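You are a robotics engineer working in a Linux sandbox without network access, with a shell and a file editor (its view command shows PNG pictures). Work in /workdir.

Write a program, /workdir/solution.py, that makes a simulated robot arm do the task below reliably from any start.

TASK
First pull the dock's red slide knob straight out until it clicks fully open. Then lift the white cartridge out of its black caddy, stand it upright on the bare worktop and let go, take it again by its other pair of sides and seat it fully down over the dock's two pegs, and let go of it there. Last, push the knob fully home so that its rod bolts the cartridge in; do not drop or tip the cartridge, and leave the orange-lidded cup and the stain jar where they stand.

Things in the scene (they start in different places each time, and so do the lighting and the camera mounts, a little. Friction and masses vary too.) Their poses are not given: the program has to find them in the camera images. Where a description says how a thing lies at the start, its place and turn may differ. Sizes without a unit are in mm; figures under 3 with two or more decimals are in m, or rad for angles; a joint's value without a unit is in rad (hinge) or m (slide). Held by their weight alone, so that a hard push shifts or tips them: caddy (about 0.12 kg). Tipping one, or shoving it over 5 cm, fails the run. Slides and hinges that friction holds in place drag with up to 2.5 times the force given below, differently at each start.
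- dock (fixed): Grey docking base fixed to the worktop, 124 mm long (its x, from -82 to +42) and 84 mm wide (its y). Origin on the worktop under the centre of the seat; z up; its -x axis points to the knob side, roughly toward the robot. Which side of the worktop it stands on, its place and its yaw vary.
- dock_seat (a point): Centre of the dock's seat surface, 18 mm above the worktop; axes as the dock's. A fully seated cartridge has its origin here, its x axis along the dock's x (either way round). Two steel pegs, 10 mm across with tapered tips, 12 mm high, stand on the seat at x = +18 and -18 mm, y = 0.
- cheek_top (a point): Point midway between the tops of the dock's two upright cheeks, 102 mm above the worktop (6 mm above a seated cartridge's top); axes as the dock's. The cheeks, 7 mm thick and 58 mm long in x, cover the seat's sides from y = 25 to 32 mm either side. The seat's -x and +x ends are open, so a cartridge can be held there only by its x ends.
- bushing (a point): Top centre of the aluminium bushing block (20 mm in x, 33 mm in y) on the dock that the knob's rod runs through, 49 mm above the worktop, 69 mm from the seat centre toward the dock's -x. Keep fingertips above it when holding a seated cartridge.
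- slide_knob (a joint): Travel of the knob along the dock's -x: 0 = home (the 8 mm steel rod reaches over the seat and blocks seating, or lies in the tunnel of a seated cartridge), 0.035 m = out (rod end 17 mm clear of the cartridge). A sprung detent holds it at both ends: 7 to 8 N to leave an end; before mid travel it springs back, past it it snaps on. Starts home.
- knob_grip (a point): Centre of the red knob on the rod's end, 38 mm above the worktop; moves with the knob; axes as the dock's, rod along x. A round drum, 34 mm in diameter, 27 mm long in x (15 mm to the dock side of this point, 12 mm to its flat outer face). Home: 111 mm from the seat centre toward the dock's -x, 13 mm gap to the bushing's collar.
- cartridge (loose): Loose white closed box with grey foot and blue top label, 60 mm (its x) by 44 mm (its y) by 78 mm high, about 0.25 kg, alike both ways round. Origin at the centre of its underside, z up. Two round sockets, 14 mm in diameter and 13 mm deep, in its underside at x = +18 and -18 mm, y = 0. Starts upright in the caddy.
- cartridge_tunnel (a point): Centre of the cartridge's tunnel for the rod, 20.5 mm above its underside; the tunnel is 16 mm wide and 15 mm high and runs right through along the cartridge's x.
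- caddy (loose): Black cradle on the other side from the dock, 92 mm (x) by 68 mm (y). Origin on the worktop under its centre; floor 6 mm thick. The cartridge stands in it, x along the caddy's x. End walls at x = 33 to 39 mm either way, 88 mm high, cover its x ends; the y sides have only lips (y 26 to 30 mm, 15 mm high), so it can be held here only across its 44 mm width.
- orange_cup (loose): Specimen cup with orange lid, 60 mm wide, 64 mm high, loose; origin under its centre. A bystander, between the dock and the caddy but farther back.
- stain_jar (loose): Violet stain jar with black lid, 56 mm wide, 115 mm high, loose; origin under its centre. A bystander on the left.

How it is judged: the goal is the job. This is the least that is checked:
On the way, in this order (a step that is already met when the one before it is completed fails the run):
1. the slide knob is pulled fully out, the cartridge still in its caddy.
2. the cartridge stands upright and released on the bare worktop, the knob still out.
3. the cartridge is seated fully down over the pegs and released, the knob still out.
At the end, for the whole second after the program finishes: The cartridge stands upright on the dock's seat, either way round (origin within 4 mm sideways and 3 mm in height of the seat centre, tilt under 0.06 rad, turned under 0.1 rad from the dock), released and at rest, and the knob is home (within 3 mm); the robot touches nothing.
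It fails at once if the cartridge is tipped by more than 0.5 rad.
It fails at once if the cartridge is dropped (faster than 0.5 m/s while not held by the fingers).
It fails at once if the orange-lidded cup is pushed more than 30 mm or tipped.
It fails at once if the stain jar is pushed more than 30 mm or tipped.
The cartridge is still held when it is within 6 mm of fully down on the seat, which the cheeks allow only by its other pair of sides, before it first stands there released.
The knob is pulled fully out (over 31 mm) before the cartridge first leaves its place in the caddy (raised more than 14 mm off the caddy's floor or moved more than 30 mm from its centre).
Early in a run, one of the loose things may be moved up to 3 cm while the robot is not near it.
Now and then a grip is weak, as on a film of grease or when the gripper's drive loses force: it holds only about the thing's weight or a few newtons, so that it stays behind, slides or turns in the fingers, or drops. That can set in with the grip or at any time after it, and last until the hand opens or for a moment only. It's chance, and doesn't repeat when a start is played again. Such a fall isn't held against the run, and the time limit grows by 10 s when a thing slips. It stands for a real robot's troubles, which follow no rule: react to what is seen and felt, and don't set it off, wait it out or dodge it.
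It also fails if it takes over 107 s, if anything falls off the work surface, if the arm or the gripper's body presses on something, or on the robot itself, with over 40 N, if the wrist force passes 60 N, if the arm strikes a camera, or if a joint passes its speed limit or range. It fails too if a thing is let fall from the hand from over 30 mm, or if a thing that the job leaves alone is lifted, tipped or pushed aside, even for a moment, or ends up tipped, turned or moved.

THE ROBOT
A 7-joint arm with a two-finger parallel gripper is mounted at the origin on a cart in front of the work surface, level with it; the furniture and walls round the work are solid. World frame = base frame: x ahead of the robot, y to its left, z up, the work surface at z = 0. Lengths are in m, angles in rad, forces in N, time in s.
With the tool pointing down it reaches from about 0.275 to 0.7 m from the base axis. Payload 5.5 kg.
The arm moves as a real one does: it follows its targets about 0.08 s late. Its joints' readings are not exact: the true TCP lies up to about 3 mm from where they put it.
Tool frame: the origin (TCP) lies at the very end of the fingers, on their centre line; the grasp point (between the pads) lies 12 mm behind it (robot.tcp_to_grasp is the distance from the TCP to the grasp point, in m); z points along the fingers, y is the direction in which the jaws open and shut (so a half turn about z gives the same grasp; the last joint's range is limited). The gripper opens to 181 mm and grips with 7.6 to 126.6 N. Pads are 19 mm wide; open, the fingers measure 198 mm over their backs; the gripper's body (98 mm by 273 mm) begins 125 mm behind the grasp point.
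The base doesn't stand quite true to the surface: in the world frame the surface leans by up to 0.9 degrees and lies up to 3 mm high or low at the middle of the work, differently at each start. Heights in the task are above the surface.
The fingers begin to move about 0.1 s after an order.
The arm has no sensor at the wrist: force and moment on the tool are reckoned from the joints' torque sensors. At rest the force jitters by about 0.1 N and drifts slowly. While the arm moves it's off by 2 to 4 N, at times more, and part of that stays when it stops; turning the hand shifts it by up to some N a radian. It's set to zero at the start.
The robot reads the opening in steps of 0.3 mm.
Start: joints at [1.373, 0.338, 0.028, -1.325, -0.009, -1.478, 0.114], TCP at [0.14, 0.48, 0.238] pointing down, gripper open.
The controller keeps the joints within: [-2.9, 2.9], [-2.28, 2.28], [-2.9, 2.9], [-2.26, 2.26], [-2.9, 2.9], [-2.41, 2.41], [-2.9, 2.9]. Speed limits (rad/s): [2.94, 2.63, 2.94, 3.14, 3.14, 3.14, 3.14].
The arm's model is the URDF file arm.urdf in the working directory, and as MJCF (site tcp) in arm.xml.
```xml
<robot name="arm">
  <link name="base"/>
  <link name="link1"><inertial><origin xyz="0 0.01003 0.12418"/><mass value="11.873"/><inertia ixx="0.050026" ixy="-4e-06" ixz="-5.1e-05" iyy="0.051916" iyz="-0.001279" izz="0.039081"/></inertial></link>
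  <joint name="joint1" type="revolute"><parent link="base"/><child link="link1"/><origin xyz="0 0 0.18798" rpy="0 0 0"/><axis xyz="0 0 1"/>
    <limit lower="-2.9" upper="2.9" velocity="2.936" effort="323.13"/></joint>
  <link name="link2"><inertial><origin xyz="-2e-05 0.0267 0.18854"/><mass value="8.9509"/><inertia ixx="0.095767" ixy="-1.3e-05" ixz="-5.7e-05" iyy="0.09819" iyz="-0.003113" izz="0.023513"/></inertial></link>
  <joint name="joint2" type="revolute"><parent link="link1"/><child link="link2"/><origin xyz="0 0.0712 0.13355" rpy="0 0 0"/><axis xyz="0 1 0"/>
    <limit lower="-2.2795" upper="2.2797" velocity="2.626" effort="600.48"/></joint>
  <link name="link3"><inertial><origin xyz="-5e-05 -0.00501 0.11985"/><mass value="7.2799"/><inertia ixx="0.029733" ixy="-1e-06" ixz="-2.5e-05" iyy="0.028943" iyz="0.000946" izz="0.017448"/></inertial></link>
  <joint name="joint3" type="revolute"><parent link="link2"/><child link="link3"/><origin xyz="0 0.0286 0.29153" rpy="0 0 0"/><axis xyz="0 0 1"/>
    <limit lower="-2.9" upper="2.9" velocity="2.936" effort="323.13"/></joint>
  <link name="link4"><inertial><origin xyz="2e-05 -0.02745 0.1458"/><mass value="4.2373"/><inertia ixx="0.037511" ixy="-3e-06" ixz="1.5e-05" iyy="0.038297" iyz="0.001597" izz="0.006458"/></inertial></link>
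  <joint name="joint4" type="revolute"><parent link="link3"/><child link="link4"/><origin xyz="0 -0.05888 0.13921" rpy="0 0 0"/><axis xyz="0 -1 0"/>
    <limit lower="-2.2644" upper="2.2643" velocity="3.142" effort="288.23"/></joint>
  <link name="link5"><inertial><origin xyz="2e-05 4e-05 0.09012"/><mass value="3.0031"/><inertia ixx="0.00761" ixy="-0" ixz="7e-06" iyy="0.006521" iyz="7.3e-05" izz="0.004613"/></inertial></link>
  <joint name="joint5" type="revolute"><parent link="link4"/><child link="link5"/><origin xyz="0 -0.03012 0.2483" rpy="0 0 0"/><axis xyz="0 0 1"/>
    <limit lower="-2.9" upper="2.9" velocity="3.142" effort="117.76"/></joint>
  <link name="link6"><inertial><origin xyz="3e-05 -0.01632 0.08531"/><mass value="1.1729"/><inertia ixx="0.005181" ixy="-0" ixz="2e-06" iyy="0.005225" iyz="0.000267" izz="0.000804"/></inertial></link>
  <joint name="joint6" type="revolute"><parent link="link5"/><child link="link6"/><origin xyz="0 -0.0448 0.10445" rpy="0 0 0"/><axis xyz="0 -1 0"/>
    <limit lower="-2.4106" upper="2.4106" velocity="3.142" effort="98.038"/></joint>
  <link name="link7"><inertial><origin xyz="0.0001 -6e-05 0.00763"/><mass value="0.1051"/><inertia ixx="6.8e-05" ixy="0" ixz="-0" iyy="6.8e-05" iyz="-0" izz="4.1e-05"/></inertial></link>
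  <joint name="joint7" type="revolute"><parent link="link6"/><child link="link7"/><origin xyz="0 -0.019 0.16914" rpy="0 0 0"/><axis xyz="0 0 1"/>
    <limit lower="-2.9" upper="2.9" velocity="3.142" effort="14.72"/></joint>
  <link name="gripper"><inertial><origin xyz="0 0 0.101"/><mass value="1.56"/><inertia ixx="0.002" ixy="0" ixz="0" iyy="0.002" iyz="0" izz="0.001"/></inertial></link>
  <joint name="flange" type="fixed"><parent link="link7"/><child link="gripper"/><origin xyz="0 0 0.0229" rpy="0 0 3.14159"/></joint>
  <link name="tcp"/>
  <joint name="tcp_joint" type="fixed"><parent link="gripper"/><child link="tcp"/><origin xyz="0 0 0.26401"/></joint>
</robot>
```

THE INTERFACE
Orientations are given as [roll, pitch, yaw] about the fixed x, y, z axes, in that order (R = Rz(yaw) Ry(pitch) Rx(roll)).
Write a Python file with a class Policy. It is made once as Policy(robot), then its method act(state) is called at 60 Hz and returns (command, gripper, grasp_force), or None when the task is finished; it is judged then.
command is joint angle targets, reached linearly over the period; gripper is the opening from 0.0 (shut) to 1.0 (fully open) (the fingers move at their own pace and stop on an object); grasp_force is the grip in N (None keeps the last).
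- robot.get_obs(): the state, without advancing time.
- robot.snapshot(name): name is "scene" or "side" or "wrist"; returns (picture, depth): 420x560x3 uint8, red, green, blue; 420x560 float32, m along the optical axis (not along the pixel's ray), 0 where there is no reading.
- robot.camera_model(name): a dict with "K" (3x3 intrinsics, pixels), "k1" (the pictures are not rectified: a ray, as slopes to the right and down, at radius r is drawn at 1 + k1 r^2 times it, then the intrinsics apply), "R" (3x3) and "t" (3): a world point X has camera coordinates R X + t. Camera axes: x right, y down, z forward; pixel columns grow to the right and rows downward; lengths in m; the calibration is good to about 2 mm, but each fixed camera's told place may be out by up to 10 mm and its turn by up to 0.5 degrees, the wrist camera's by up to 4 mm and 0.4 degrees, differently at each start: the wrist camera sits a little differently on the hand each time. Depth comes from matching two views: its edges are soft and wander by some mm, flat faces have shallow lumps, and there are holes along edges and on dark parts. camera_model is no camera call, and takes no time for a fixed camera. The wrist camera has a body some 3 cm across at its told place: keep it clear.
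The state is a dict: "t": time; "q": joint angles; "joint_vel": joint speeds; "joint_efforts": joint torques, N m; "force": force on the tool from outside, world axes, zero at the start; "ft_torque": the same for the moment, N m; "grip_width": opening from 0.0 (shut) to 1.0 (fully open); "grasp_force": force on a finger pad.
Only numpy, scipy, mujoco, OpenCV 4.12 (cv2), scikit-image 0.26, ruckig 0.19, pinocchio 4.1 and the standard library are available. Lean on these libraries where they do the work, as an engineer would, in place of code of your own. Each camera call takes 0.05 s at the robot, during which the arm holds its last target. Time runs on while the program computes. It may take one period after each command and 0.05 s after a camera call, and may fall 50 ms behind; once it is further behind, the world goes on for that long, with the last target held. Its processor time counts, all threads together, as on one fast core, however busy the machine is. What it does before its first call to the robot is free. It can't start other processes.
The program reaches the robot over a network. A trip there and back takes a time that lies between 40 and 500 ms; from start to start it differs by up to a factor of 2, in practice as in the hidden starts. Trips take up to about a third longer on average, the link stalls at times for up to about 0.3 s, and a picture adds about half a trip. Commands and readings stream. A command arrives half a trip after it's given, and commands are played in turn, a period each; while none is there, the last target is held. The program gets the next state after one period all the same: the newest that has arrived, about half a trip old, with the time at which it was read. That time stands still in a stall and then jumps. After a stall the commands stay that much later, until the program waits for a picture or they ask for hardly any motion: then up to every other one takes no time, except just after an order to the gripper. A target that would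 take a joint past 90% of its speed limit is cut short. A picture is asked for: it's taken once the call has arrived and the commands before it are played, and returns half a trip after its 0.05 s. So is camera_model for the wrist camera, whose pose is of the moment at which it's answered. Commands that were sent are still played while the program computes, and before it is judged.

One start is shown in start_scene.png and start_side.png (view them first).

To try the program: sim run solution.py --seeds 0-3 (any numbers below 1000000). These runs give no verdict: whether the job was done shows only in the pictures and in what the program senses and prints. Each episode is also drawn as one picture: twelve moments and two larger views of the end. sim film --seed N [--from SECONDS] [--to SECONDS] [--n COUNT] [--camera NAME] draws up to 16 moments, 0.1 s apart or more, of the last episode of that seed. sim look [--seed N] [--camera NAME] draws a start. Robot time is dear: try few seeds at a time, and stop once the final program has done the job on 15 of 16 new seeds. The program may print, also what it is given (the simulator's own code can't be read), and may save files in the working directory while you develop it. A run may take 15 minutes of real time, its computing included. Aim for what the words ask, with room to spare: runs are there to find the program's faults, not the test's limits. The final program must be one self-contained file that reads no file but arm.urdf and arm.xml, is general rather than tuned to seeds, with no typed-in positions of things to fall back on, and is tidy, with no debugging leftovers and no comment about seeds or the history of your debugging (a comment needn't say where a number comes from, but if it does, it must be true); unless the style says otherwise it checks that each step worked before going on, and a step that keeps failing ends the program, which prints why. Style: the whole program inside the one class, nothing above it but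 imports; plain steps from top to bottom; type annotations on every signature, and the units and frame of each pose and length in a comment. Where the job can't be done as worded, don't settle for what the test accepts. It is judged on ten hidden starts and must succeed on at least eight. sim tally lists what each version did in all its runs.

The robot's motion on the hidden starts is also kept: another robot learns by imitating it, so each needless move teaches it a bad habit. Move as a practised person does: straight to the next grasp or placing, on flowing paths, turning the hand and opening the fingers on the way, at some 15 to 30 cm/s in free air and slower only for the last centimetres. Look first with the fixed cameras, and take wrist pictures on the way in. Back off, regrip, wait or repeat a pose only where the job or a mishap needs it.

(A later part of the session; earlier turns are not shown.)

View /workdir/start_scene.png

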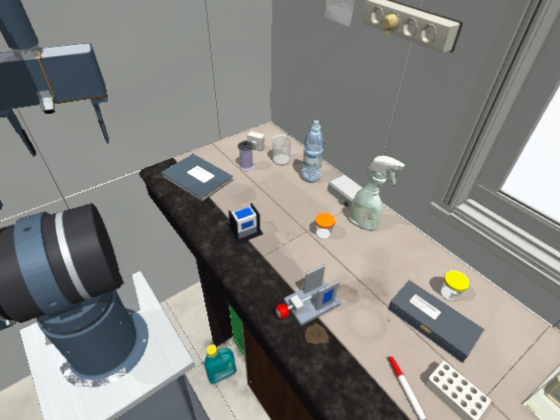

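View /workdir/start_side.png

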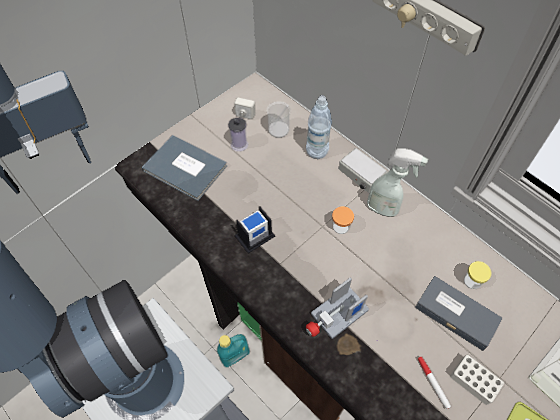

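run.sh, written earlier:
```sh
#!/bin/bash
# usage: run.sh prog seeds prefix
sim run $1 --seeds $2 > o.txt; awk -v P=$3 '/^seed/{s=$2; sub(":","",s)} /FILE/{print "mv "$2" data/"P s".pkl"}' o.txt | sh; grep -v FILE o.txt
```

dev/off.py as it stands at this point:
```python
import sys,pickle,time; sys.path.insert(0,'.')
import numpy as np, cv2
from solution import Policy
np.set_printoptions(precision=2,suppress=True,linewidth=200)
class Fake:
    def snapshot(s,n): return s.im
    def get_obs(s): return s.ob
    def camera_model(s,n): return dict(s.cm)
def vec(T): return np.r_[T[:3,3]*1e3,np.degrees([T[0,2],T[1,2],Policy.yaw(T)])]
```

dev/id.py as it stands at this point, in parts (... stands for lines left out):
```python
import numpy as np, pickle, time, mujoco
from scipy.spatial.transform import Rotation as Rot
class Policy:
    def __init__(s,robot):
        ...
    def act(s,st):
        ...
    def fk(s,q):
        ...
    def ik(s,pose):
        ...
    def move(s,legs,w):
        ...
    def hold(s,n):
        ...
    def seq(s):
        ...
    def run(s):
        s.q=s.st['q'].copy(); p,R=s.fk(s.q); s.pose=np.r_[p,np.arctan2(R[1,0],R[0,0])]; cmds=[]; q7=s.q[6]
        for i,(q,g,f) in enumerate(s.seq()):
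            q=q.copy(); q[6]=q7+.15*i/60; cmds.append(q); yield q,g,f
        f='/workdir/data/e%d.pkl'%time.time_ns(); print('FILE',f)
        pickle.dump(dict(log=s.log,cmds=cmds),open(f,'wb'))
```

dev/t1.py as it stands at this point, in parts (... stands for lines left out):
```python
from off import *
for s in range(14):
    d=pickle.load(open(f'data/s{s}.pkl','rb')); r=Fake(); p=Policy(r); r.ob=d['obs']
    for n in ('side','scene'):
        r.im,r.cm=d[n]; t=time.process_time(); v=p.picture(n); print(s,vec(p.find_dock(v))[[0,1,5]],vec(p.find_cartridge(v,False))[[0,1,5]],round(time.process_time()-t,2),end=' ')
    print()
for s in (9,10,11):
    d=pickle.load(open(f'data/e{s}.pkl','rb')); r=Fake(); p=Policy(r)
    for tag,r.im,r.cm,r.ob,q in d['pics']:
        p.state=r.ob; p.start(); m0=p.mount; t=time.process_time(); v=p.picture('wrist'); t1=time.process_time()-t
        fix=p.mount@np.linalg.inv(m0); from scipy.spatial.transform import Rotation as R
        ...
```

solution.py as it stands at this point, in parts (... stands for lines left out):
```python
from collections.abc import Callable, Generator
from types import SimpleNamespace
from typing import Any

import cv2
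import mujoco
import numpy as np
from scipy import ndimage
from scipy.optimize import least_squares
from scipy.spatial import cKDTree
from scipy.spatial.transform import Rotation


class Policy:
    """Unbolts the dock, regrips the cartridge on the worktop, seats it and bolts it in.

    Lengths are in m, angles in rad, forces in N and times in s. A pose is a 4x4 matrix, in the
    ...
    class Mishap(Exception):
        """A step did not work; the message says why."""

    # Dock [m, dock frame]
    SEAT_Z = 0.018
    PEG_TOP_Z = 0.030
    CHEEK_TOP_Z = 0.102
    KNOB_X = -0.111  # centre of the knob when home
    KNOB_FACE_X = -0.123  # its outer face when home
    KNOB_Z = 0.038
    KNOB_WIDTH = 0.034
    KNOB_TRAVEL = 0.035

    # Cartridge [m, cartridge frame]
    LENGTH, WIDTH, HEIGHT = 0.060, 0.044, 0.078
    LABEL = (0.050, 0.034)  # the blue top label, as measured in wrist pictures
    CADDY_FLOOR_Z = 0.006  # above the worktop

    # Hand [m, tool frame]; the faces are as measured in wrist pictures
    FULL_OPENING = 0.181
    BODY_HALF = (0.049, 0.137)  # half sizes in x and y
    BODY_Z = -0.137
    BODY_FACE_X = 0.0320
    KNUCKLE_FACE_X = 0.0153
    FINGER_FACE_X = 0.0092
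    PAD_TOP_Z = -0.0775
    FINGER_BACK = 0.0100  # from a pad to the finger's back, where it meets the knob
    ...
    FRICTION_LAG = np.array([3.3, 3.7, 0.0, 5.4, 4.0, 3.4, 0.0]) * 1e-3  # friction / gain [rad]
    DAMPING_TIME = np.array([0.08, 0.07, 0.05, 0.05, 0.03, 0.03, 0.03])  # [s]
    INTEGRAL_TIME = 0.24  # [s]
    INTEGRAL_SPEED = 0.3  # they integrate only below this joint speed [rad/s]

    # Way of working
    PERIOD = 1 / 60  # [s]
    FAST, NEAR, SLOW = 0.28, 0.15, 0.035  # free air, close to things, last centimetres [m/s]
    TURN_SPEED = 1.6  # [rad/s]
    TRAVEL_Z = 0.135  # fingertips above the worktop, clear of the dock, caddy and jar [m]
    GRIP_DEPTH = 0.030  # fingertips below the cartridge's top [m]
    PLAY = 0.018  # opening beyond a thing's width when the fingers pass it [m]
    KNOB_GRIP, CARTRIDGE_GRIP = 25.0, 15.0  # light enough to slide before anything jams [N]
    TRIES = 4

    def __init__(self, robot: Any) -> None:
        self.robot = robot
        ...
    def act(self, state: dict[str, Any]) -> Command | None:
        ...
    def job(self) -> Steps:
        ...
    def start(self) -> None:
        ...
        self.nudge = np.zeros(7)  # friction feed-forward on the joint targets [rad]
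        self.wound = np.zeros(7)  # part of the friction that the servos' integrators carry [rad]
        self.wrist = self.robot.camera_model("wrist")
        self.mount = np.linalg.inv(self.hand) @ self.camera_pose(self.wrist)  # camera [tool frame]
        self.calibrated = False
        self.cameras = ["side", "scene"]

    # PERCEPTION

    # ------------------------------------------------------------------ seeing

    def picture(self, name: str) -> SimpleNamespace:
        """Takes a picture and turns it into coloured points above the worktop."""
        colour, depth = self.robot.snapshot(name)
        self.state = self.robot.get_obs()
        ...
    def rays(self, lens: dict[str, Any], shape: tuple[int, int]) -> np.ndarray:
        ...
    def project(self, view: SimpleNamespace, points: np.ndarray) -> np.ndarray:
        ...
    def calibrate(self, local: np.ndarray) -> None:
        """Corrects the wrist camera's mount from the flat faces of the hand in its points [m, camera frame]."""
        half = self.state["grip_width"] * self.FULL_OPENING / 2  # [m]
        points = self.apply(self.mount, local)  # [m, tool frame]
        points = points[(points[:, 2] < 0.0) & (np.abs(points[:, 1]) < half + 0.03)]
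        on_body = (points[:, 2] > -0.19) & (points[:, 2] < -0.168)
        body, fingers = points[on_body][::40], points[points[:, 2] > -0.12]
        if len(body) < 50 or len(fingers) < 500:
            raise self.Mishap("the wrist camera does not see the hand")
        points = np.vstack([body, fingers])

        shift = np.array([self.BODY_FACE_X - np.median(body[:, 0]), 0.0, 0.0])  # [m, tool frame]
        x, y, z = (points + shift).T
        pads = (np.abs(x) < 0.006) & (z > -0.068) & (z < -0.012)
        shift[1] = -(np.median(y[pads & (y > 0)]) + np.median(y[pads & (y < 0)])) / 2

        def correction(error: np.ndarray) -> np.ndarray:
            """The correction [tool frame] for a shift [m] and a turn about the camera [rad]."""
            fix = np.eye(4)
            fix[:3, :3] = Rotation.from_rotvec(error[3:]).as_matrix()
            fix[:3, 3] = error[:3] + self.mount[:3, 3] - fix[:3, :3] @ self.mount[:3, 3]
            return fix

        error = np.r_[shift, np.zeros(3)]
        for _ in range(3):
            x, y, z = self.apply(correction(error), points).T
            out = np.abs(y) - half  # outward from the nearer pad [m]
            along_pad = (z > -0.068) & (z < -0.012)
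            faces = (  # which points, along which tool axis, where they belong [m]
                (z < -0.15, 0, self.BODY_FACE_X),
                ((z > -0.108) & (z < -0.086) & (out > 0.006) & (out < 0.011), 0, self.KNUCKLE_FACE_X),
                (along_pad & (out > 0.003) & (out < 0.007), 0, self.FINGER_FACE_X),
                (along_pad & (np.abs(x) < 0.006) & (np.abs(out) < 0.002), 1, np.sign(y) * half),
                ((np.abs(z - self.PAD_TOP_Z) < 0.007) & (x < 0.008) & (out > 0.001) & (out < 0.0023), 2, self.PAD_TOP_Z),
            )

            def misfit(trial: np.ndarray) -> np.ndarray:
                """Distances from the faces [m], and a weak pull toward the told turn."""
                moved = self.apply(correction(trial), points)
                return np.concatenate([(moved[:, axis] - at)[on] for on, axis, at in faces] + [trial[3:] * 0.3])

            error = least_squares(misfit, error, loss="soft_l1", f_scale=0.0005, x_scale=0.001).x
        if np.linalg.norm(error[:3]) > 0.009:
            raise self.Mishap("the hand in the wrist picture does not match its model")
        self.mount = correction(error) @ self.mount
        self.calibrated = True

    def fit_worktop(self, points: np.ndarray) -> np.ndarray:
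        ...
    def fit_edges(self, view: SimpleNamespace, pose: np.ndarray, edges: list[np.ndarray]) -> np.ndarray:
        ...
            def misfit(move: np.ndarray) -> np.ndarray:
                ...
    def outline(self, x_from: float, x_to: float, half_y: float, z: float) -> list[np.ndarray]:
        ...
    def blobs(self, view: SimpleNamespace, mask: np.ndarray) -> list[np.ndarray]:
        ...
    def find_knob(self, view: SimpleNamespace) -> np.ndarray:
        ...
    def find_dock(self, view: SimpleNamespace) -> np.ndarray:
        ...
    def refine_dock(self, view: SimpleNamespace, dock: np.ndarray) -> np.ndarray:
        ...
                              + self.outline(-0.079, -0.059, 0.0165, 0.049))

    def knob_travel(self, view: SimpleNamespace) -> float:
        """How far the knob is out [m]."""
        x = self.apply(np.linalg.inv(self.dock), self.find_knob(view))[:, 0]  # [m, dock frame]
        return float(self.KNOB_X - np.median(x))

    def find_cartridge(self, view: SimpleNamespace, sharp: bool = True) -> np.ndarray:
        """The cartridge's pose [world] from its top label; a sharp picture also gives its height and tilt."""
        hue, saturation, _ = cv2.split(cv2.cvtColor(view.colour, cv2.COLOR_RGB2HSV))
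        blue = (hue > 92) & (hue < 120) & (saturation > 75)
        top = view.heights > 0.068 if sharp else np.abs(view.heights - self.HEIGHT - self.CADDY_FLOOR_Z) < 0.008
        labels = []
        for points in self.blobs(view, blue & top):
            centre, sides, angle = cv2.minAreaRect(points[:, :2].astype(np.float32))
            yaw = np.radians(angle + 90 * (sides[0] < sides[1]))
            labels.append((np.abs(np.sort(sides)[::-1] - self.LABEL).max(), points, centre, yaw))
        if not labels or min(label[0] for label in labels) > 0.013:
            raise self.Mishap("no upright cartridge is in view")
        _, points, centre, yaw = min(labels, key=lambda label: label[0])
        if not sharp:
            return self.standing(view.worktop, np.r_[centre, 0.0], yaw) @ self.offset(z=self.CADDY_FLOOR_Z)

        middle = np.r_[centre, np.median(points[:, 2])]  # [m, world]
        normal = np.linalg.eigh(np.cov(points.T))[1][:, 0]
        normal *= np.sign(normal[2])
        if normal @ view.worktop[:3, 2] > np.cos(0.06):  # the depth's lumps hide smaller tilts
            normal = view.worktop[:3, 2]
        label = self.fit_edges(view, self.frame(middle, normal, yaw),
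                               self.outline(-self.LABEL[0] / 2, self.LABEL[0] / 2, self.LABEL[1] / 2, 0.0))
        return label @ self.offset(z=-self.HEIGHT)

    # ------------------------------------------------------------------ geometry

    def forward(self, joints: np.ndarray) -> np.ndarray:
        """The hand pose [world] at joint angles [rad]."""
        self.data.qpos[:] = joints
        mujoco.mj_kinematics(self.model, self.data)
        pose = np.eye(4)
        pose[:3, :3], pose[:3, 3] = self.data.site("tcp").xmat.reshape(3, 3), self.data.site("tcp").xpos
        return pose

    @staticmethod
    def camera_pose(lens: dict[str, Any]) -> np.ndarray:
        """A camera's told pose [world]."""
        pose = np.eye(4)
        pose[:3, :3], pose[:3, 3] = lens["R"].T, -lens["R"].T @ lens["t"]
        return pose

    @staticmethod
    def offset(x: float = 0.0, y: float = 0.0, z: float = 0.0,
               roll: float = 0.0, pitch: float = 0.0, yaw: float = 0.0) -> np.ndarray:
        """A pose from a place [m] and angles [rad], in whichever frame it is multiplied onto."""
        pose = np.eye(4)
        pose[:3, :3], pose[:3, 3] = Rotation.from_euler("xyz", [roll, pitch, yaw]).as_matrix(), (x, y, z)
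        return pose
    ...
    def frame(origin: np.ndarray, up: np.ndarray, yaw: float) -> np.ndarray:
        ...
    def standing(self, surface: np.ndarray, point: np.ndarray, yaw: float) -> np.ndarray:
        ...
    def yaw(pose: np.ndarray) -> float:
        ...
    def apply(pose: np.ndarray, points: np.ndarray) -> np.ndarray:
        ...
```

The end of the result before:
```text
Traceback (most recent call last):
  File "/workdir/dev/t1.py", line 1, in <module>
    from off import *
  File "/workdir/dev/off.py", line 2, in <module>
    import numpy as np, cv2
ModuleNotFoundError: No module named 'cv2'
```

```bash
cd /workdir; echo $PYTHONPATH; OMP_NUM_THREADS=1 python dev/t1.py
```

```text
0 [ 591.5  -262.12   17.76] [608.47 178.74 173.65] 0.07 0 [ 595.24 -254.19   18.91] [613.65 185.78 175.58] 0.07 
1 [567.42  88.26 -18.91] [ 583.67 -240.41   11.46] 0.07 1 [575.56  84.64 -17.76] [ 589.64 -246.87   10.34] 0.06 
2 [665.93 186.06 -16.04] [ 692.   -163.08  164.75] 0.07 2 [650.78 182.81 -14.9 ] [ 679.29 -165.55  161.72] 0.06 
3 [ 620.89 -234.91    4.01] [622.08 139.7  164.81] 0.06 3 [ 615.72 -231.19    2.86] [617.   145.95 158.94] 0.06 
4 [626.39 229.9  -14.32] [ 604.22 -171.43  164.56] 0.07 4 [621.   230.29 -14.32] [ 605.56 -167.81  162.92] 0.06 
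5 [ 497.35 -247.52   -9.17] [550.67 181.52 155.66] 0.07 5 [ 499.51 -251.16   -8.02] [554.68 179.   151.77] 0.06 
6 [666.31 192.28  -4.58] [ 696.41 -169.69  169.97] 0.06 6 [658.07 192.58  -2.86] [ 695.86 -168.84  172.17] 0.06 
7 [ 492.85 -213.57  -11.46] [516.4  179.81  14.84] 0.07 7 [ 491.1  -217.11  -11.46] [518.82 175.93  12.77] 0.07 
8 [556.44 250.4   12.03] [ 594.77 -190.23  175.09] 0.07 8 [566.02 261.41  12.61] [ 604.58 -179.9   175.88] 0.06 
9 [614.39 -45.22  11.46] [625.31 289.18  15.59] 0.07 9 [617.13 -52.75  11.46] [632.17 286.97  17.74] 0.07 
10 [626.75 140.66 -12.61] [ 599.55 -255.68   14.28] 0.07 10 [633.12 127.03 -14.32] [ 604.23 -266.1    12.63] 0.06 
11 [572.72 198.66 -16.62] [ 577.86 -153.26  167.88] 0.07 11 [557.85 192.63 -16.62] [ 565.54 -155.72  163.9 ] 0.06 
12 [ 506.13 -302.06  -12.61] [497.76 153.51 164.06] 0.07 12 [ 513.39 -310.81  -11.46] [510.09 146.57 163.55] 0.06 
13 [ 564.55 -100.78   -9.74] [623.8  281.27 154.8 ] 0.07 13 [571.62 -97.61  -8.59] [629.64 282.11 149.14] 0.06 
9 k140 fix [-0.66 -1.54  1.54] [ 0.04 -0.22  0.1 ] [624.61 -52.78  11.46] [622.94 -54.73  -2.96   0.72   0.01  11.03] -2.1 0.07 0.12
Traceback (most recent call last):
  File "/workdir/dev/t1.py", line 10, in <module>
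    p.state=r.ob; p.start(); m0=p.mount; t=time.process_time(); v=p.picture('wrist'); t1=time.process_time()-t
                                                                  ~~~~~~~~~^^^^^^^^^
  File "/workdir/solution.py", line 122, in picture
    self.calibrate(local[depth > 0])
    ~~~~~~~~~~~~~~^^^^^^^^^^^^^^^^^^
  File "/workdir/solution.py", line 188, in calibrate
    raise self.Mishap("the hand in the wrist picture does not match its model")
solution.Policy.Mishap: the hand in the wrist picture does not match its model
```

```bash
cd /workdir; sed 's/^            error = least_squares(misfit, error.*/&; print("   ",[int(f[0].sum()) for f in faces],shift*1e3,error*1e3)/; s/> 0.009:/> 0.09:/' solution.py > dev/solution.py; sed -i "s/sys.path.insert(0,'.')/sys.path.append('.')/" dev/off.py; sed -i 's/range(14)/range(0)/' dev/t1.py; OMP_NUM_THREADS=1 python dev/t1.py; rm dev/solution.py
```

```text
    [811, 407, 435, 676, 84] [ 0.06 -1.57  0.  ] [ 0.3  -1.23  1.65  0.86 -3.82  1.75]
    [811, 420, 440, 680, 98] [ 0.06 -1.57  0.  ] [ 0.3  -1.27  1.78  0.64 -3.85  1.69]
    [811, 419, 439, 681, 99] [ 0.06 -1.57  0.  ] [ 0.3  -1.26  1.79  0.7  -3.88  1.69]
9 k140 fix [-0.66 -1.54  1.54] [ 0.04 -0.22  0.1 ] [624.61 -52.78  11.46] [622.94 -54.73  -2.96   0.72   0.01  11.03] -2.1 0.08 0.16
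    [814, 416, 1347, 623, 84] [ 0.09 -1.5   0.  ] [  21.49   70.01   38.42   33.99 -391.92  607.79]
    [742, 27, 269, 4, 13] [ 0.09 -1.5   0.  ] [ 0.19 16.98 -5.99  0.06 -1.09  1.42]
    [814, 2, 1, 8, 1] [ 0.09 -1.5   0.  ] [  0.06  17.63 -11.58   0.44   0.69   1.66]
9 k80 fix [  0.21  17.41 -11.53] [0.03 0.04 0.1 ] [628.36 -72.81  10.89] [626.61 -74.49  10.77   0.52  -0.05  10.92] -2.3 0.14 0.2
    [799, 413, 403, 609, 84] [ 0.08 -1.63  0.  ] [ 0.27 -1.54  1.79 -0.37 -3.14  1.23]
    [799, 412, 413, 635, 85] [ 0.08 -1.63  0.  ] [ 0.27 -1.52  1.72 -0.2  -3.16  1.08]
    [799, 409, 412, 635, 85] [ 0.08 -1.63  0.  ] [ 0.27 -1.51  1.72 -0.2  -3.15  1.1 ]
9 d170 fix [-0.51 -1.54  1.51] [-0.01 -0.18  0.06] [624.   -52.61  11.46] [621.89 -54.88  -4.98   0.92   0.02  11.25] -2.7 0.06 0.11
    [820, 418, 422, 867, 79] [ 0.07 -1.7   0.  ] [ 0.27 -2.77  2.03 -6.84 -2.95  3.19]
    [820, 443, 427, 890, 85] [ 0.07 -1.7   0.  ] [ 0.27 -2.86  2.03 -7.25 -3.    3.2 ]
    [820, 442, 426, 891, 86] [ 0.07 -1.7   0.  ] [ 0.27 -2.84  2.01 -7.15 -3.01  3.2 ]
9 c130 fix [-0.49 -1.31  1.74] [-0.41 -0.17  0.18] [635.4  275.7    3.62   0.51   0.38  17.79] h 6.612019805137707
[-25.9  -17.98  76.32  24.92  17.01  79.74]
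    [830, 442, 408, 646, 91] [1.92 2.66 0.  ] [ 1.84  2.51 -1.82 -1.65  0.92  2.72]
    [830, 436, 410, 632, 88] [1.92 2.66 0.  ] [ 1.84  2.57 -1.85 -1.33  1.    2.63]
    [830, 435, 410, 632, 89] [1.92 2.66 0.  ] [ 1.84  2.56 -1.84 -1.36  1.01  2.63]
10 k140 fix [ 2.06  2.72 -1.79] [-0.08  0.06  0.15] [634.24 128.46 -14.32] [632.51 128.5   -0.59   0.54  -0.75 -14.18] -1.8 0.06 0.1
    [832, 432, 969, 634, 82] [1.9  2.58 0.  ] [  25.19   69.31   37.09   56.25 -403.79  530.17]
    [826, 45, 220, 8, 17] [1.9  2.58 0.  ] [ 1.66 17.46 -7.02  0.1   4.15  4.44]
    [832, 3, 4, 2, 0] [1.9  2.58 0.  ] [  1.13  18.1  -28.21  -0.11  12.31   3.4 ]
10 k80 fix [  4.11  17.91 -27.41] [-0.01  0.71  0.19] [630.43 110.36 -14.32] [628.23 110.47  24.11   0.16  -0.42 -14.2 ] -2.4 0.11 0.17
    [815, 420, 408, 514, 79] [1.91 2.61 0.  ] [ 1.87  1.48 -1.48 -6.45  0.44  1.57]
    [815, 424, 404, 508, 65] [1.91 2.61 0.  ] [ 1.86  1.9  -1.79 -4.41  0.54  1.52]
    [815, 422, 406, 505, 71] [1.91 2.61 0.  ] [ 1.86  1.64 -1.66 -5.69  0.56  1.61]
10 d170 fix [ 1.98  2.92 -1.68] [-0.33  0.03  0.09] [633.71 125.09 -14.32] [631.19 125.27  -3.4    0.85  -0.51 -13.82] -2.7 0.07 0.11
    [839, 419, 416, 782, 77] [1.95 2.47 0.  ] [ 1.92  2.46 -1.85 -1.67  0.12  3.57]
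    [839, 407, 419, 784, 77] [1.95 2.47 0.  ] [ 1.9   2.25 -1.88 -2.64  0.3   3.45]
    [839, 411, 418, 780, 78] [1.95 2.47 0.  ] [ 1.91  2.32 -1.86 -2.28  0.29  3.44]
10 c130 fix [ 1.94  2.65 -1.86] [-0.13  0.02  0.2 ] [ 601.28 -266.74    3.07    0.7    -0.74   15.87] h 6.873823861340291
[-25.22 -17.85  76.28  25.29  17.28  79.79]
    [840, 453, 421, 663, 117] [ 2.79 -1.54  0.  ] [ 2.68  0.26 -1.22  8.82  1.38  0.  ]
    [840, 438, 424, 652, 114] [ 2.79 -1.54  0.  ] [ 2.68 -0.64 -1.04  4.37  1.45 -0.01]
    [840, 447, 426, 652, 111] [ 2.79 -1.54  0.  ] [ 2.68 -0.25 -1.16  6.31  1.4  -0.04]
11 k140 fix [ 3.02 -1.78 -1.01] [ 0.36  0.08 -0.  ] [569.99 195.15 -18.91] [568.07 195.5   -7.9   -0.03   0.07 -19.01] -2.1 0.07 0.11
    [841, 437, 410, 661, 108] [ 2.74 -1.65  0.  ] [ 2.58  1.04 -1.31 12.49  2.15  1.63]
    [841, 433, 415, 656, 100] [ 2.74 -1.65  0.  ] [ 2.58  0.   -1.42  7.19  2.21  2.06]
    [841, 428, 410, 654, 88] [ 2.74 -1.65  0.  ] [ 2.58  0.42 -1.56  9.33  2.17  1.8 ]
11 k80 fix [ 3.1  -1.98 -1.34] [0.53 0.12 0.1 ] [570.15 195.25 -18.91] [567.9  195.29  -6.23  -0.18  -0.15 -19.19] -2.6 0.07 0.13
    [825, 392, 410, 545, 93] [ 2.69 -1.5   0.  ] [ 2.51 -1.1  -1.53  1.83  2.97 -0.47]
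    [825, 396, 405, 525, 89] [ 2.69 -1.5   0.  ] [ 2.51 -1.3  -1.5   0.81  3.06 -0.36]
    [825, 391, 405, 525, 87] [ 2.69 -1.5   0.  ] [ 2.51 -1.31 -1.47  0.78  3.05 -0.37]
11 d170 fix [ 3.25 -1.47 -1.26] [ 0.04  0.17 -0.02] [573.02 195.17 -18.91] [570.33 194.57  -5.38  -0.34   0.03 -18.86] -2.7 0.06 0.1
    [851, 462, 428, 783, 97] [ 2.75 -1.58  0.  ] [ 2.65 -1.12 -1.34  1.03  1.62  2.43]
    [851, 449, 422, 774, 92] [ 2.75 -1.58  0.  ] [ 2.64 -1.13 -1.34  1.05  1.7   2.23]
    [851, 449, 422, 774, 92] [ 2.75 -1.58  0.  ] [ 2.64 -1.13 -1.34  1.05  1.7   2.23]
11 c130 fix [ 3.03 -1.53 -1.22] [0.06 0.1  0.13] [ 570.35 -155.51    2.64   -0.19    0.14  163.43] h 6.903897116263096
[-25.06 -17.79  76.27  26.08  17.38  79.85]
```

```bash
cd /workdir; cat > dev/ed1.py <<'E'
s=open('solution.py').read()
def rep(a,b):
    global s
    assert s.count(a)==1,a
    s=s.replace(a,b)
rep("points = points[(points[:, 2] < 0.0) & (np.abs(points[:, 1]) < half + 0.03)]",
    "points = points[np.all(np.abs(points[:, :2]) < [0.045, half + 0.03], axis=1) & (points[:, 2] < 0.0)]")
rep("Rotation.from_rotvec(error[3:])","Rotation.from_rotvec(error[3:6])")
rep("error = np.r_[shift, np.zeros(3)]","error = np.r_[shift, np.zeros(3), 0.0, 0.0032]  # also the pads' and knuckles' inner faces, outward [m]")
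a=s.index("            along_pad = "); b=s.index("            error = least_squares(misfit, error")
s=s[:a]+'''            pad, knuckle = (z > -0.068) & (z < -0.012), (z > -0.108) & (z < -0.086)
            body_face = z < -0.15
            knuckle_face = knuckle & (out > 0.006) & (out < 0.011)
            finger_face = pad & (out > 0.003) & (out < 0.007)
            pad_inside = pad & (np.abs(x) < 0.006) & (np.abs(out) < 0.002)
            knuckle_inside = knuckle & (x < 0.013) & (np.abs(out - 0.0032) < 0.002)
            pad_top = (np.abs(z - self.PAD_TOP_Z) < 0.007) & (x < 0.008) & (out > 0.001) & (out < 0.0023)

            def misfit(trial: np.ndarray) -> np.ndarray:
                """Distances from the faces [m], and a pull toward the told turn."""
                x, y, z = self.apply(correction(trial), points).T
                return np.r_[x[body_face] - self.BODY_FACE_X, x[knuckle_face] - self.KNUCKLE_FACE_X,
                             x[finger_face] - self.FINGER_FACE_X, z[pad_top] - self.PAD_TOP_Z,
                             np.abs(y[pad_inside]) - half - trial[6], np.abs(y[knuckle_inside]) - half - trial[7],
                             np.tile(trial[3:6] * 0.07, 40)]

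'''+s[b:]
rep("return float(self.KNOB_X - np.median(x))","return float(self.KNOB_SEEN_X - np.median(x))")
rep("    KNOB_FACE_X =","    KNOB_SEEN_X = -0.1087  # middle of its red top when home, as measured in wrist pictures\n    KNOB_FACE_X =")
a=s.index("    def find_cartridge"); b=s.index("    # ------------------------------------------------------------------ geometry")
s=s[:a]+'''    def find_label(self, view: SimpleNamespace, at_height: np.ndarray, cut: float) -> tuple[np.ndarray, np.ndarray]:
        """The rough pose [world] and the points [m, world] of the cartridge's top label, among masked pixels.

        Up to cut [m] of the label may be hidden at the picture's lower side, behind the gripper's body.
        """
        hue, saturation, _ = cv2.split(cv2.cvtColor(view.colour, cv2.COLOR_RGB2HSV))
        downward = view.camera[:2, 1]  # of the picture [world]
        best, misfit = None, 0.009  # [m]
        for points in self.blobs(view, (hue > 92) & (hue < 120) & (saturation > 75) & at_height):
            centre, sides, angle = cv2.minAreaRect(points[:, :2].astype(np.float32))
            for quarter in (0, 1):
                yaw = np.radians(angle + 90 * quarter)
                axes = np.array([[np.cos(yaw), np.sin(yaw)], [-np.sin(yaw), np.cos(yaw)]])  # the label's [world]
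                missing = self.LABEL - np.roll(sides, quarter)  # [m]
                hidden = np.clip(missing, 0.0, cut * (axes @ downward) ** 2)
                if np.abs(missing - hidden).max() < misfit:
                    misfit = np.abs(missing - hidden).max()
                    middle = centre + (hidden / 2 * np.sign(axes @ downward)) @ axes  # [m, world]
                    best = self.frame(np.r_[middle, np.median(points[:, 2])], view.worktop[:3, 2], yaw), points
        if best is None:
            raise self.Mishap("no upright cartridge is in view")
        return best

    def find_cartridge(self, view: SimpleNamespace) -> np.ndarray:
        """The cartridge's pose [world] in a wrist picture, turned the way round that is nearer the dock's yaw."""
        label, points = self.find_label(view, view.heights > 0.066, cut=0.02)
        inner = points[np.all(np.abs(self.apply(np.linalg.inv(label), points)[:, :2]) < [0.021, 0.014], axis=1)]
        normal = np.linalg.eigh(np.cov(inner.T))[1][:, 0]  # [world]
        if abs(normal @ label[:3, 2]) < np.cos(0.07):  # the depth's lumps hide smaller tilts
            label = self.frame(label[:3, 3], normal * np.sign(normal[2]), self.yaw(label))
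        label = self.standing(self.frame(inner.mean(axis=0), label[:3, 2], 0.0), label[:3, 3], self.yaw(label))
        label = self.fit_edges(view, label, self.outline(-self.LABEL[0] / 2, self.LABEL[0] / 2, self.LABEL[1] / 2, 0.0))
        return self.facing(label @ self.offset(z=-self.HEIGHT), self.yaw(self.dock))

'''+s[b:]
rep('''    @staticmethod
    def yaw(''','''    def facing(self, pose: np.ndarray, yaw: float) -> np.ndarray:
        """The pose [world] or its half turn about z, whichever heads nearer a yaw [rad, world]."""
        return pose if np.cos(self.yaw(pose) - yaw) >= 0 else pose @ self.offset(yaw=np.pi)

    @staticmethod
    def yaw(''')
rep("    # PERCEPTION\n",'''    def survey(self) -> Steps:
        """Finds the dock, the cartridge and everything else roughly, with one fixed camera or else the other."""
        self.cameras.reverse()
        view = self.picture(self.cameras[-1])
        self.rough_dock = self.find_dock(view)  # [world]
        label, _ = self.find_label(view, np.abs(view.heights - self.CADDY_FLOOR_Z - self.HEIGHT) < 0.008, cut=0.0)
        self.whereabouts = self.facing(label, 0.0)  # where to look for the cartridge [world]
        near = (np.linalg.norm(view.points[..., :2], axis=2) < 0.95) & (view.heights < 0.4)
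        self.scenery = np.c_[view.points[near][:, :2], view.heights[near]]  # x, y [m, world], height [m]
        self.dock: np.ndarray | None = None  # [world]
        self.cartridge: np.ndarray | None = None  # where it was last seen standing, if still there [world]
        yield from ()

    def pull_knob(self) -> Steps:
        """Takes the knob across its drum, draws it out along its rod, lets go and sees that it stays out."""
        legs = []
        if self.dock is None:
            yield from self.locate_dock()
            legs.append((self.reach(self.dock, self.KNOB_X, 0.07), self.NEAR))
        else:
            yield from self.release(self.KNOB_WIDTH + self.PLAY)
        x, z = self.KNOB_X - 0.001, self.KNOB_Z - 0.007  # fingertips on the knob [m, dock frame]
        yield from self.move(legs + [(self.reach(self.dock, x, z), 2 * self.SLOW)])
        yield from self.grasp(self.KNOB_WIDTH, self.KNOB_GRIP)
        yield from self.move([(self.reach(self.dock, x - self.KNOB_TRAVEL, z), 2 * self.SLOW)], limit=40.0)
        yield from self.release(self.WIDTH + self.PLAY)
        travel = self.knob_travel(self.picture("wrist"))
        if travel < self.KNOB_TRAVEL - 0.003:
            raise self.Mishap(f"the knob is only {travel * 1000:.0f} mm out")

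    def locate_dock(self) -> Steps:
        """Swings round the arm's base to above the knob and measures the dock from there."""
        above = self.reach(self.rough_dock, self.KNOB_X, self.TRAVEL_Z)  # [world]
        above[2, 3] = self.TRAVEL_Z  # the base is truer to the worktop's height than a fixed camera is
        halfway = self.between(self.hand, above, 0.5)  # [world]
        halfway[:2, 3] *= max(1.0, 0.38 / np.linalg.norm(halfway[:2, 3]))
        yield from self.move([(halfway, self.FAST), (above, self.FAST)], self.KNOB_WIDTH + 2 * self.PLAY)
        view = yield from self.look()
        self.dock = self.refine_dock(view, self.find_dock(view))
        self.worktop = view.worktop  # [world]
        self.opening = self.KNOB_WIDTH + self.PLAY
        drift = self.dock[:2, 3] - self.rough_dock[:2, 3]  # the fixed camera's error [m, world]
        self.scenery[:, :2] += drift
        self.whereabouts[:2, 3] += drift

    def stand_cartridge(self) -> Steps:
        """Takes the cartridge across its width, lifts it out and stands it on a free spot, square to the dock."""
        view = yield from self.locate_cartridge(self.WIDTH)
        spot = self.free_spot(view)  # [world]
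        cartridge = self.facing(self.cartridge, self.yaw(self.hand))  # [world]
        grip = self.cartridge_grip(cartridge, 0.0)  # hand [cartridge frame]
        yield from self.take(cartridge @ grip, self.WIDTH)

        over = self.at_height(spot @ grip, self.CADDY_TOP_Z + self.HEIGHT)  # [world]
        yield from self.move(self.climb(over, self.CADDY_TOP_Z + self.HEIGHT - 0.02)[:-1] + [
            (self.between(self.at_height(self.hand, self.CADDY_TOP_Z + self.HEIGHT), over, 0.75), self.FAST),
            (spot @ self.offset(z=0.06) @ grip, self.FAST),
            (spot @ self.offset(z=0.012) @ grip, self.NEAR),
            (spot @ self.offset(z=-0.0005) @ grip, self.SLOW)], holding=self.WIDTH)
        self.whereabouts = spot
        yield from self.wait(0.1)
        yield from self.release(np.hypot(self.LENGTH, self.WIDTH) + self.PLAY)
        view = self.picture("wrist")
        self.cartridge = self.find_cartridge(view)
        on_worktop = np.linalg.inv(view.worktop) @ self.cartridge  # [worktop frame]
        if abs(on_worktop[2, 3]) > 0.004 or on_worktop[2, 2] < np.cos(0.1):
            raise self.Mishap("the cartridge does not stand flat on the worktop")

    def seat_cartridge(self) -> Steps:
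        """Takes the cartridge by its ends, lowers it over the pegs, sees that it is down and lets go."""
        if not self.holds(self.LENGTH):
            if self.cartridge is None:
                yield from self.locate_cartridge(self.LENGTH)
            bearing = np.arctan2(self.dock[1, 3], self.dock[0, 3])  # the quarter turn that suits the last joint
            grip = self.cartridge_grip(self.dock @ self.offset(z=self.SEAT_Z),
                                       np.copysign(np.pi / 2, bearing - self.yaw(self.dock)))
            yield from self.take(self.cartridge @ grip, self.LENGTH)
            self.in_hand = grip  # hand [cartridge frame]

        # However far the cartridge may slide in the fingers, it clears the cheeks from this height.
        over = self.at_height(self.dock @ self.in_hand, self.CHEEK_TOP_Z + self.HEIGHT)  # [world]
        yield from self.move(self.climb(over, self.CHEEK_TOP_Z + self.HEIGHT - 0.03), holding=self.LENGTH)
        view = yield from self.look()
        self.check_hold(self.LENGTH)
        self.dock = self.refine_dock(view, self.dock)
        self.in_hand = np.linalg.inv(self.find_cartridge(view)) @ view.hand

        yield from self.move([(self.dock @ self.offset(z=z) @ self.in_hand, speed) for z, speed in (
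            (self.CHEEK_TOP_Z + 0.008, 2 * self.SLOW),
            (self.PEG_TOP_Z + 0.008, 0.12),
            (self.SEAT_Z - 0.001, self.SLOW))], holding=self.LENGTH, limit=20.0)
        view = yield from self.look()
        self.check_hold(self.LENGTH)
        self.check_seated(view)
        yield from self.release(self.LENGTH + self.PLAY)

    def push_knob(self) -> Steps:
        """Pushes the knob home with the shut fingers, draws back and sees that all is in place."""
        local = np.linalg.inv(self.dock) @ self.hand  # [dock frame]
        yaw = np.copysign(np.pi / 2, self.yaw(local))
        home = self.KNOB_FACE_X - self.FINGER_BACK  # fingertips at the end of the push [m, dock frame]
        behind, z = home - self.KNOB_TRAVEL - 0.013, self.KNOB_Z - 0.004
        legs = []
        if local[0, 3] > self.KNOB_X:
            legs = [(self.at_height(self.hand, self.CHEEK_TOP_Z + 0.016), self.NEAR),
                    (self.reach(self.dock, self.KNOB_X, self.CHEEK_TOP_Z + 0.012, yaw), self.FAST)]
        self.grip = self.KNOB_GRIP
        yield from self.move(legs + [(self.reach(self.dock, behind, 0.075, yaw), self.FAST),
                                     (self.reach(self.dock, behind, z, yaw), self.NEAR),
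                                     (self.reach(self.dock, home - 0.015, z, yaw), 2 * self.SLOW),
                                     (self.reach(self.dock, home - 0.001, z, yaw), self.SLOW)],
                             opening=0.0, opening_from=0.8 * bool(legs), limit=30.0)
        yield from self.move([(self.reach(self.dock, home - 0.015, z + 0.005, yaw), 2 * self.SLOW),
                              (self.reach(self.dock, home - 0.025, 0.075, yaw), self.NEAR)])
        view = yield from self.look()
        travel = self.knob_travel(view)
        if travel > 0.003:
            raise self.Mishap(f"the knob is still {travel * 1000:.0f} mm out")
        self.check_seated(view)

    # ------------------------------------------------------------------ parts of steps

    def locate_cartridge(self, across: float) -> Generator[Command, None, SimpleNamespace]:
        """Looks down on where the cartridge should be, the fingers open for a grip across [m]."""
        if self.opening == 0.0:
            yield from self.release(across + self.PLAY)
        yaw = self.yaw(self.whereabouts) if across == self.WIDTH else self.yaw(self.hand)
        spot = self.facing(self.standing(self.worktop, self.whereabouts[:3, 3], yaw), self.yaw(self.hand))  # [world]
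        yield from self.move(self.climb(self.reach(spot, 0.0, self.TRAVEL_Z), 0.075), across + self.PLAY)
        view = yield from self.look()
        self.worktop = view.worktop
        self.cartridge = self.find_cartridge(view)
        return view

    def take(self, hand: np.ndarray, across: float) -> Steps:
        """Brings the hand to a pose [world] on the cartridge and grips it across a width [m]."""
        top = self.HEIGHT + self.height(self.cartridge)  # above the worktop [m]
        self.whereabouts, self.cartridge = self.cartridge, None
        legs = [(self.at_height(hand, top + 0.012), self.NEAR)] if self.height(self.hand) > top else []
        yield from self.move(legs + [(hand, 0.1)], limit=20.0)
        yield from self.grasp(across, self.CARTRIDGE_GRIP)

    def cartridge_grip(self, cartridge: np.ndarray, yaw: float) -> np.ndarray:
        """A hand pose [cartridge frame] at a yaw [rad] that leans no more about the jaws' axis than keeps
        the gripper's body off tall things when the cartridge is at the given pose [world]."""
        tall = self.scenery[self.scenery[:, 2] > 0.15]
        tall = np.c_[tall[:, :2], tall[:, 2] + self.worktop[2, 3] - tall[:, :2] @ self.worktop[:2, 2]]  # [m, world]
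        behind = self.robot.tcp_to_grasp  # [m]
        options = []
        for lean in (0.0, 0.1, -0.1, 0.2, -0.2, 0.3, -0.3, 0.4, -0.4, 0.5, -0.5):
            grip = (self.offset(z=self.HEIGHT - self.GRIP_DEPTH + behind, pitch=lean, yaw=yaw)
                    @ self.offset(z=-behind, roll=np.pi))
            x, y, z = self.apply(np.linalg.inv(cartridge @ grip), tall).T  # [m, tool frame]
            outside = np.maximum([np.abs(x) - self.BODY_HALF[0], np.abs(y) - self.BODY_HALF[1], z - self.BODY_Z], 0)
            options.append((np.linalg.norm(outside, axis=0).min(initial=0.015), grip))
        return max(options, key=lambda option: option[0])[1]

    def free_spot(self, view: SimpleNamespace) -> np.ndarray:
        """A pose [world] on bare worktop, on the way to the dock, with room for the open fingers to turn."""
        cell = 0.01  # [m]
        bins = np.arange(0.2, 0.9, cell), np.arange(-0.6, 0.6, cell)  # [m, world]
        low = view.heights < self.TRAVEL_Z - 0.015
        seen = np.vstack([self.scenery, np.c_[view.points[low][:, :2], view.heights[low]]])
        flat = np.histogram2d(*seen[np.abs(seen[:, 2]) < 0.006, :2].T, bins)[0] > 0
        raised = np.histogram2d(*seen[seen[:, 2] > 0.012, :2].T, bins)[0] > 1
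        room = ndimage.distance_transform_edt(ndimage.binary_closing(flat) & ~raised) * cell  # [m]
        spots = np.stack(np.meshgrid(*(edges[:-1] + cell / 2 for edges in bins), indexing="ij"), axis=2)
        way = sum(np.linalg.norm(spots - end[:2, 3], axis=2) for end in (self.cartridge, self.dock))
        radius = np.linalg.norm(spots, axis=2)
        cost = way + 10 * np.maximum(0.12 - room, 0) + ((radius < 0.38) | (radius > 0.64))
        best = np.unravel_index(cost.argmin(), cost.shape)
        if room[best] < 0.07:
            raise self.Mishap("there is no free spot on the worktop")
        return self.standing(view.worktop, np.r_[spots[best], 0.0], self.yaw(self.dock))

    def check_seated(self, view: SimpleNamespace) -> None:
        """Raises a mishap unless the picture shows the cartridge down on the seat."""
        cartridge = self.find_cartridge(view)  # [world]
        aside = np.linalg.norm((np.linalg.inv(self.dock) @ cartridge)[:2, 3])  # [m]
        above = (np.linalg.inv(view.worktop) @ cartridge)[2, 3] - self.SEAT_Z  # [m]
        if aside > 0.006 or abs(above) > 0.0035:
            raise self.Mishap(f"the cartridge is {aside * 1000:.0f} mm beside and {above * 1000:.0f} mm above its seat")

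    # ------------------------------------------------------------------ fingers

    def width(self) -> float:
        """The fingers' opening as last read [m]."""
        return self.state["grip_width"] * self.FULL_OPENING

    def holds(self, across: float) -> bool:
        """Whether the fingers are shut on something of this width [m]."""
        return self.opening == 0.0 and abs(self.width() - across) < 0.004

    def check_hold(self, across: float) -> None:
        """Raises a mishap, and notes where to look, if the cartridge is no longer held across this width [m]."""
        if not self.holds(across):
            self.whereabouts = self.forward(self.state["q"])
            raise self.Mishap("the cartridge slipped out of the fingers")

    def grasp(self, across: float, force: float) -> Steps:
        """Shuts the fingers with a force [N] and feels that they grip something of this width [m]."""
        self.opening, self.grip = 0.0, force
        for _ in range(round(1.5 / self.PERIOD)):
            yield self.command(self.joints)
            if self.holds(across) and self.state["grasp_force"] > 0.7 * force:
                return
        felt = f"{self.width() * 1000:.0f} mm with {self.state['grasp_force']:.0f} N"
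        yield from self.release(across + self.PLAY)
        raise self.Mishap(f"no sound grip: the fingers hold {felt}")

    def release(self, opening: float) -> Steps:
        """Opens the fingers [m] and gives them the time to get well on their way."""
        self.opening = opening
        yield from self.wait(0.25 if self.width() > 0.025 else 0.45)

    # ------------------------------------------------------------------ moving

    def reach(self, owner: np.ndarray, x: float, z: float, yaw: float = 0.0) -> np.ndarray:
        """The hand pose [world] pointing down at x, z [m] and a yaw [rad] in the frame of an owner's pose [world]."""
        return owner @ self.offset(x=x, z=z, roll=np.pi, yaw=yaw)

    def height(self, pose: np.ndarray) -> float:
        """A pose's [world] height above the worktop [m]."""
        return float((pose[:3, 3] - self.worktop[:3, 3]) @ self.worktop[:3, 2])

    def at_height(self, pose: np.ndarray, height: float) -> np.ndarray:
        """The pose [world] raised or lowered to a height above the worktop [m]."""
        return self.offset(*(self.worktop[:3, 2] * (height - self.height(pose)))) @ pose

    def climb(self, goal: np.ndarray, clear: float) -> list[Leg]:
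        """Legs straight up to a clear height above the worktop [m], then curving over to a hand pose [world]."""
        distance = np.linalg.norm(goal[:2, 3] - self.hand[:2, 3])  # [m]
        rising = self.at_height(self.hand, max(clear, self.height(self.hand)))
        level = self.at_height(self.between(rising, goal, 0.04 / max(distance, 0.08)), self.height(goal))
        return [(rising, self.NEAR), (level, self.FAST), (goal, self.FAST)]

    def coordinates(self, hand: np.ndarray) -> np.ndarray:
        """A hand pose [world] as x, y, z [m] and its roll, pitch and yaw from pointing down [rad]."""
        return np.r_[hand[:3, 3], Rotation.from_matrix(hand[:3, :3] * [1, -1, -1]).as_euler("xyz")]

    def hand_pose(self, coordinates: np.ndarray) -> np.ndarray:
        """The hand pose [world] that has these coordinates."""
        return self.offset(*coordinates) * [1, -1, -1, 1]

    def between(self, start: np.ndarray, goal: np.ndarray, share: float) -> np.ndarray:
        """The hand pose [world] a share of the way from one to another [world]."""
        return self.hand_pose((1 - share) * self.coordinates(start) + share * self.coordinates(goal))

    def move(self, legs: list[Leg], opening: float | None = None, opening_from: float = 0.0,
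             holding: float | None = None, limit: float = np.inf) -> Steps:
        """Moves through the legs in one flowing motion, with rounded corners and soft ends.

        The fingers are ordered to an opening [m] from a time on [s]. A cartridge held across a width [m]
        is watched, and the motion ends early once the force on the hand has changed by the limit [N].
        """
        corners = np.array([self.coordinates(pose) for pose in [self.hand] + [pose for pose, _ in legs]])
        steps = np.diff(corners, axis=0)
        durations = np.maximum(np.linalg.norm(steps[:, :3], axis=1) / [speed for _, speed in legs],
                               np.linalg.norm(steps[:, 3:], axis=1) / self.TURN_SPEED)  # [s]
        window = np.hanning(27)[1:-1]  # 0.4 s
        times = np.arange(1 - len(window), durations.sum() / self.PERIOD + len(window)) * self.PERIOD
        path = np.transpose([np.convolve(np.interp(times, np.r_[0.0, durations.cumsum()], column),
                                         window / window.sum(), "valid") for column in corners.T])
        force = self.state["force"].copy()  # [N, world]
        for tick, point in enumerate(path):
            if opening is not None and tick * self.PERIOD >= opening_from:
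                self.opening = opening
            hand = self.hand_pose(point)
            command = self.command(self.inverse(hand))
            self.hand = hand
            yield command
            if holding is not None:
                self.check_hold(holding)
            if np.linalg.norm(self.state["force"] - force) > limit:
                return

    def wait(self, seconds: float) -> Steps:
        """Holds the arm still."""
        for _ in range(round(seconds / self.PERIOD)):
            yield self.command(self.joints)

    def look(self) -> Generator[Command, None, SimpleNamespace]:
        """Takes a wrist picture once the arm has caught up with its targets."""
        yield from self.wait(0.12)
        return self.picture("wrist")

    def inverse(self, hand: np.ndarray) -> np.ndarray:
        """Joint angles [rad] for a hand pose [world] near the present one; the third joint stays as it is."""
        joints, free, jacobian = self.joints.copy(), [0, 1, 3, 4, 5, 6], np.zeros((6, 7))
        for _ in range(2):
            now = self.forward(joints)
            mujoco.mj_comPos(self.model, self.data)
            mujoco.mj_jacSite(self.model, self.data, jacobian[:3], jacobian[3:], self.model.site("tcp").id)
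            error = np.r_[hand[:3, 3] - now[:3, 3], cv2.Rodrigues(hand[:3, :3] @ now[:3, :3].T)[0].ravel()]
            joints[free] += np.linalg.solve(jacobian[:, free], error)
        if np.any(np.abs(joints) > self.model.jnt_range[:, 1] - 0.02) or np.abs(joints - self.joints).max() > 0.04:
            raise self.Mishap("the way leads out of the arm's reach")
        return joints

    def command(self, joints: np.ndarray) -> Command:
        """The command for the next joint angles [rad], nudged so that friction holds no joint back as it reverses."""
        speeds = (joints - self.joints) / self.PERIOD  # [rad/s]
        needed = np.minimum(np.abs(speeds) / 0.005, 1.0) * (self.FRICTION_LAG * np.sign(speeds) - self.wound)
        self.nudge += (needed - self.nudge) * self.PERIOD / self.DAMPING_TIME
        if np.abs(speeds).max() < self.INTEGRAL_SPEED:
            self.wound += self.nudge * self.PERIOD / self.INTEGRAL_TIME
        self.joints = joints
        return joints + self.nudge, self.opening / self.FULL_OPENING, self.grip
''')
rep("    CADDY_FLOOR_Z = 0.006  # above the worktop","    CADDY_FLOOR_Z, CADDY_TOP_Z = 0.006, 0.088  # above the worktop")
rep("from collections.abc import Callable, Generator","from collections.abc import Generator")
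rep("from scipy.spatial import cKDTree\n","")
rep("GRIP_DEPTH = 0.030","GRIP_DEPTH = 0.028")
rep("cv2.Rodrigues(hand[:3, :3] @ now[:3, :3].T)[0].ravel()","np.cross(now[:3, :3].T, hand[:3, :3].T).sum(axis=0) / 2")
open('solution.py','w').write(s)
E
python dev/ed1.py
cat > dev/wrap.py <<'E'


import pickle, time
Base = Policy
class Policy(Base):
    def __init__(s, robot):
        super().__init__(robot); s.log=[]; s.pics=[]; s.notes=[]
    def picture(s,name):
        r=s.robot; outer=s
        class R:
            def __getattr__(q,a): return getattr(r,a)
            def snapshot(q,n):
                im=r.snapshot(n); outer.pics.append((n,im,r.get_obs(),len(outer.log),None if n=='wrist' else r.camera_model(n))); return im
        s.robot=R()
        try: return super().picture(name)
        finally: s.robot=r
    def act(s,st):
        try: c=super().act(st)
        except Exception:
            import traceback; traceback.print_exc(); c=None
        s.log.append((st,c,s.joints.copy()))
        if c is None:
            f='/workdir/data/e%d.pkl'%time.time_ns(); print('FILE',f)
            w={k:v for k,v in s.wrist.items() if k!='rays'}
            pickle.dump(dict(log=s.log,pics=s.pics,wrist=w),open(f,'wb'))
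        return c
    def cartridge_grip(s,c,y):
        g=super().cartridge_grip(c,y); l=s.coordinates(g)[4]
        if abs(l)>.01: print('lean',round(l,2))
        return g
E
cat > dev/go.sh <<'E'
#!/bin/bash
cat solution.py dev/wrap.py > dev/dbg.py; dev/run.sh dev/dbg.py $1 r | grep -v drawn; grep drawn o.txt | head -1
E
chmod +x dev/go.sh; sed -i 's/vec(p.find_cartridge(v,False))/vec(p.find_label(v,abs(v.heights-.084)<.008,0)[0])/; s/range(0)/range(14)/' dev/t1.py;  OMP_NUM_THREADS=1 python dev/t1.py
```

```text
0 [ 591.5  -262.12   17.76] [608.52 178.75 173.65] 0.08 0 [ 595.24 -254.19   18.91] [613.63 185.79 175.58] 0.07 
1 [567.42  88.26 -18.91] [ 583.67 -240.41   11.46] 0.07 1 [575.56  84.64 -17.76] [ 589.59 -246.73   10.34] 0.06 
2 [665.93 186.06 -16.04] [ 692.03 -163.03  164.75] 0.07 2 [650.78 182.81 -14.9 ] [ 679.3  -165.52  161.72] 0.06 
3 [ 620.89 -234.91    4.01] [622.05 139.7  164.81] 0.07 3 [ 615.72 -231.19    2.86] [617.   145.95 158.94] 0.07 
4 [626.39 229.9  -14.32] [ 604.19 -171.43  164.56] 0.07 4 [621.   230.29 -14.32] [ 605.43 -167.84  162.92] 0.07 
5 [ 497.35 -247.52   -9.17] [550.69 181.68 155.66] 0.07 5 [ 499.51 -251.16   -8.02] [554.67 179.05 151.77] 0.06 
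6 [666.31 192.28  -4.58] [ 696.34 -169.65  169.97] 0.07 6 [658.07 192.58  -2.86] [ 695.76 -168.77  172.17] 0.07 
7 [ 492.85 -213.57  -11.46] [516.47 179.94  14.84] 0.07 7 [ 491.1  -217.11  -11.46] [518.85 176.04  12.77] 0.06 
8 [556.44 250.4   12.03] [ 594.73 -190.26  175.09] 0.07 8 [566.02 261.41  12.61] [ 604.59 -179.94  175.88] 0.07 
9 [614.39 -45.22  11.46] [625.3  289.18  15.59] 0.08 9 [617.13 -52.75  11.46] [632.09 287.    17.74] 0.07 
10 [626.75 140.66 -12.61] [ 599.49 -255.64   14.28] 0.08 10 [633.12 127.03 -14.32] [ 604.13 -265.96   12.63] 0.07 
11 [572.72 198.66 -16.62] [ 577.93 -153.29  167.88] 0.07 11 [557.85 192.63 -16.62] [ 565.54 -155.72  163.9 ] 0.06 
12 [ 506.13 -302.06  -12.61] [497.85 153.44 164.06] 0.07 
Traceback (most recent call last):
  File "/workdir/dev/t1.py", line 5, in <module>
    r.im,r.cm=d[n]; t=time.process_time(); v=p.picture(n); print(s,vec(p.find_dock(v))[[0,1,5]],vec(p.find_label(v,abs(v.heights-.084)<.008,0)[0])[[0,1,5]],round(time.process_time()-t,2),end=' ')
                                                                                                    ~~~~~~~~~~~~^^^^^^^^^^^^^^^^^^^^^^^^^^^^^^
  File "/workdir/solution.py", line 614, in find_label
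    raise self.Mishap("no upright cartridge is in view")
solution.Policy.Mishap: no upright cartridge is in view
```

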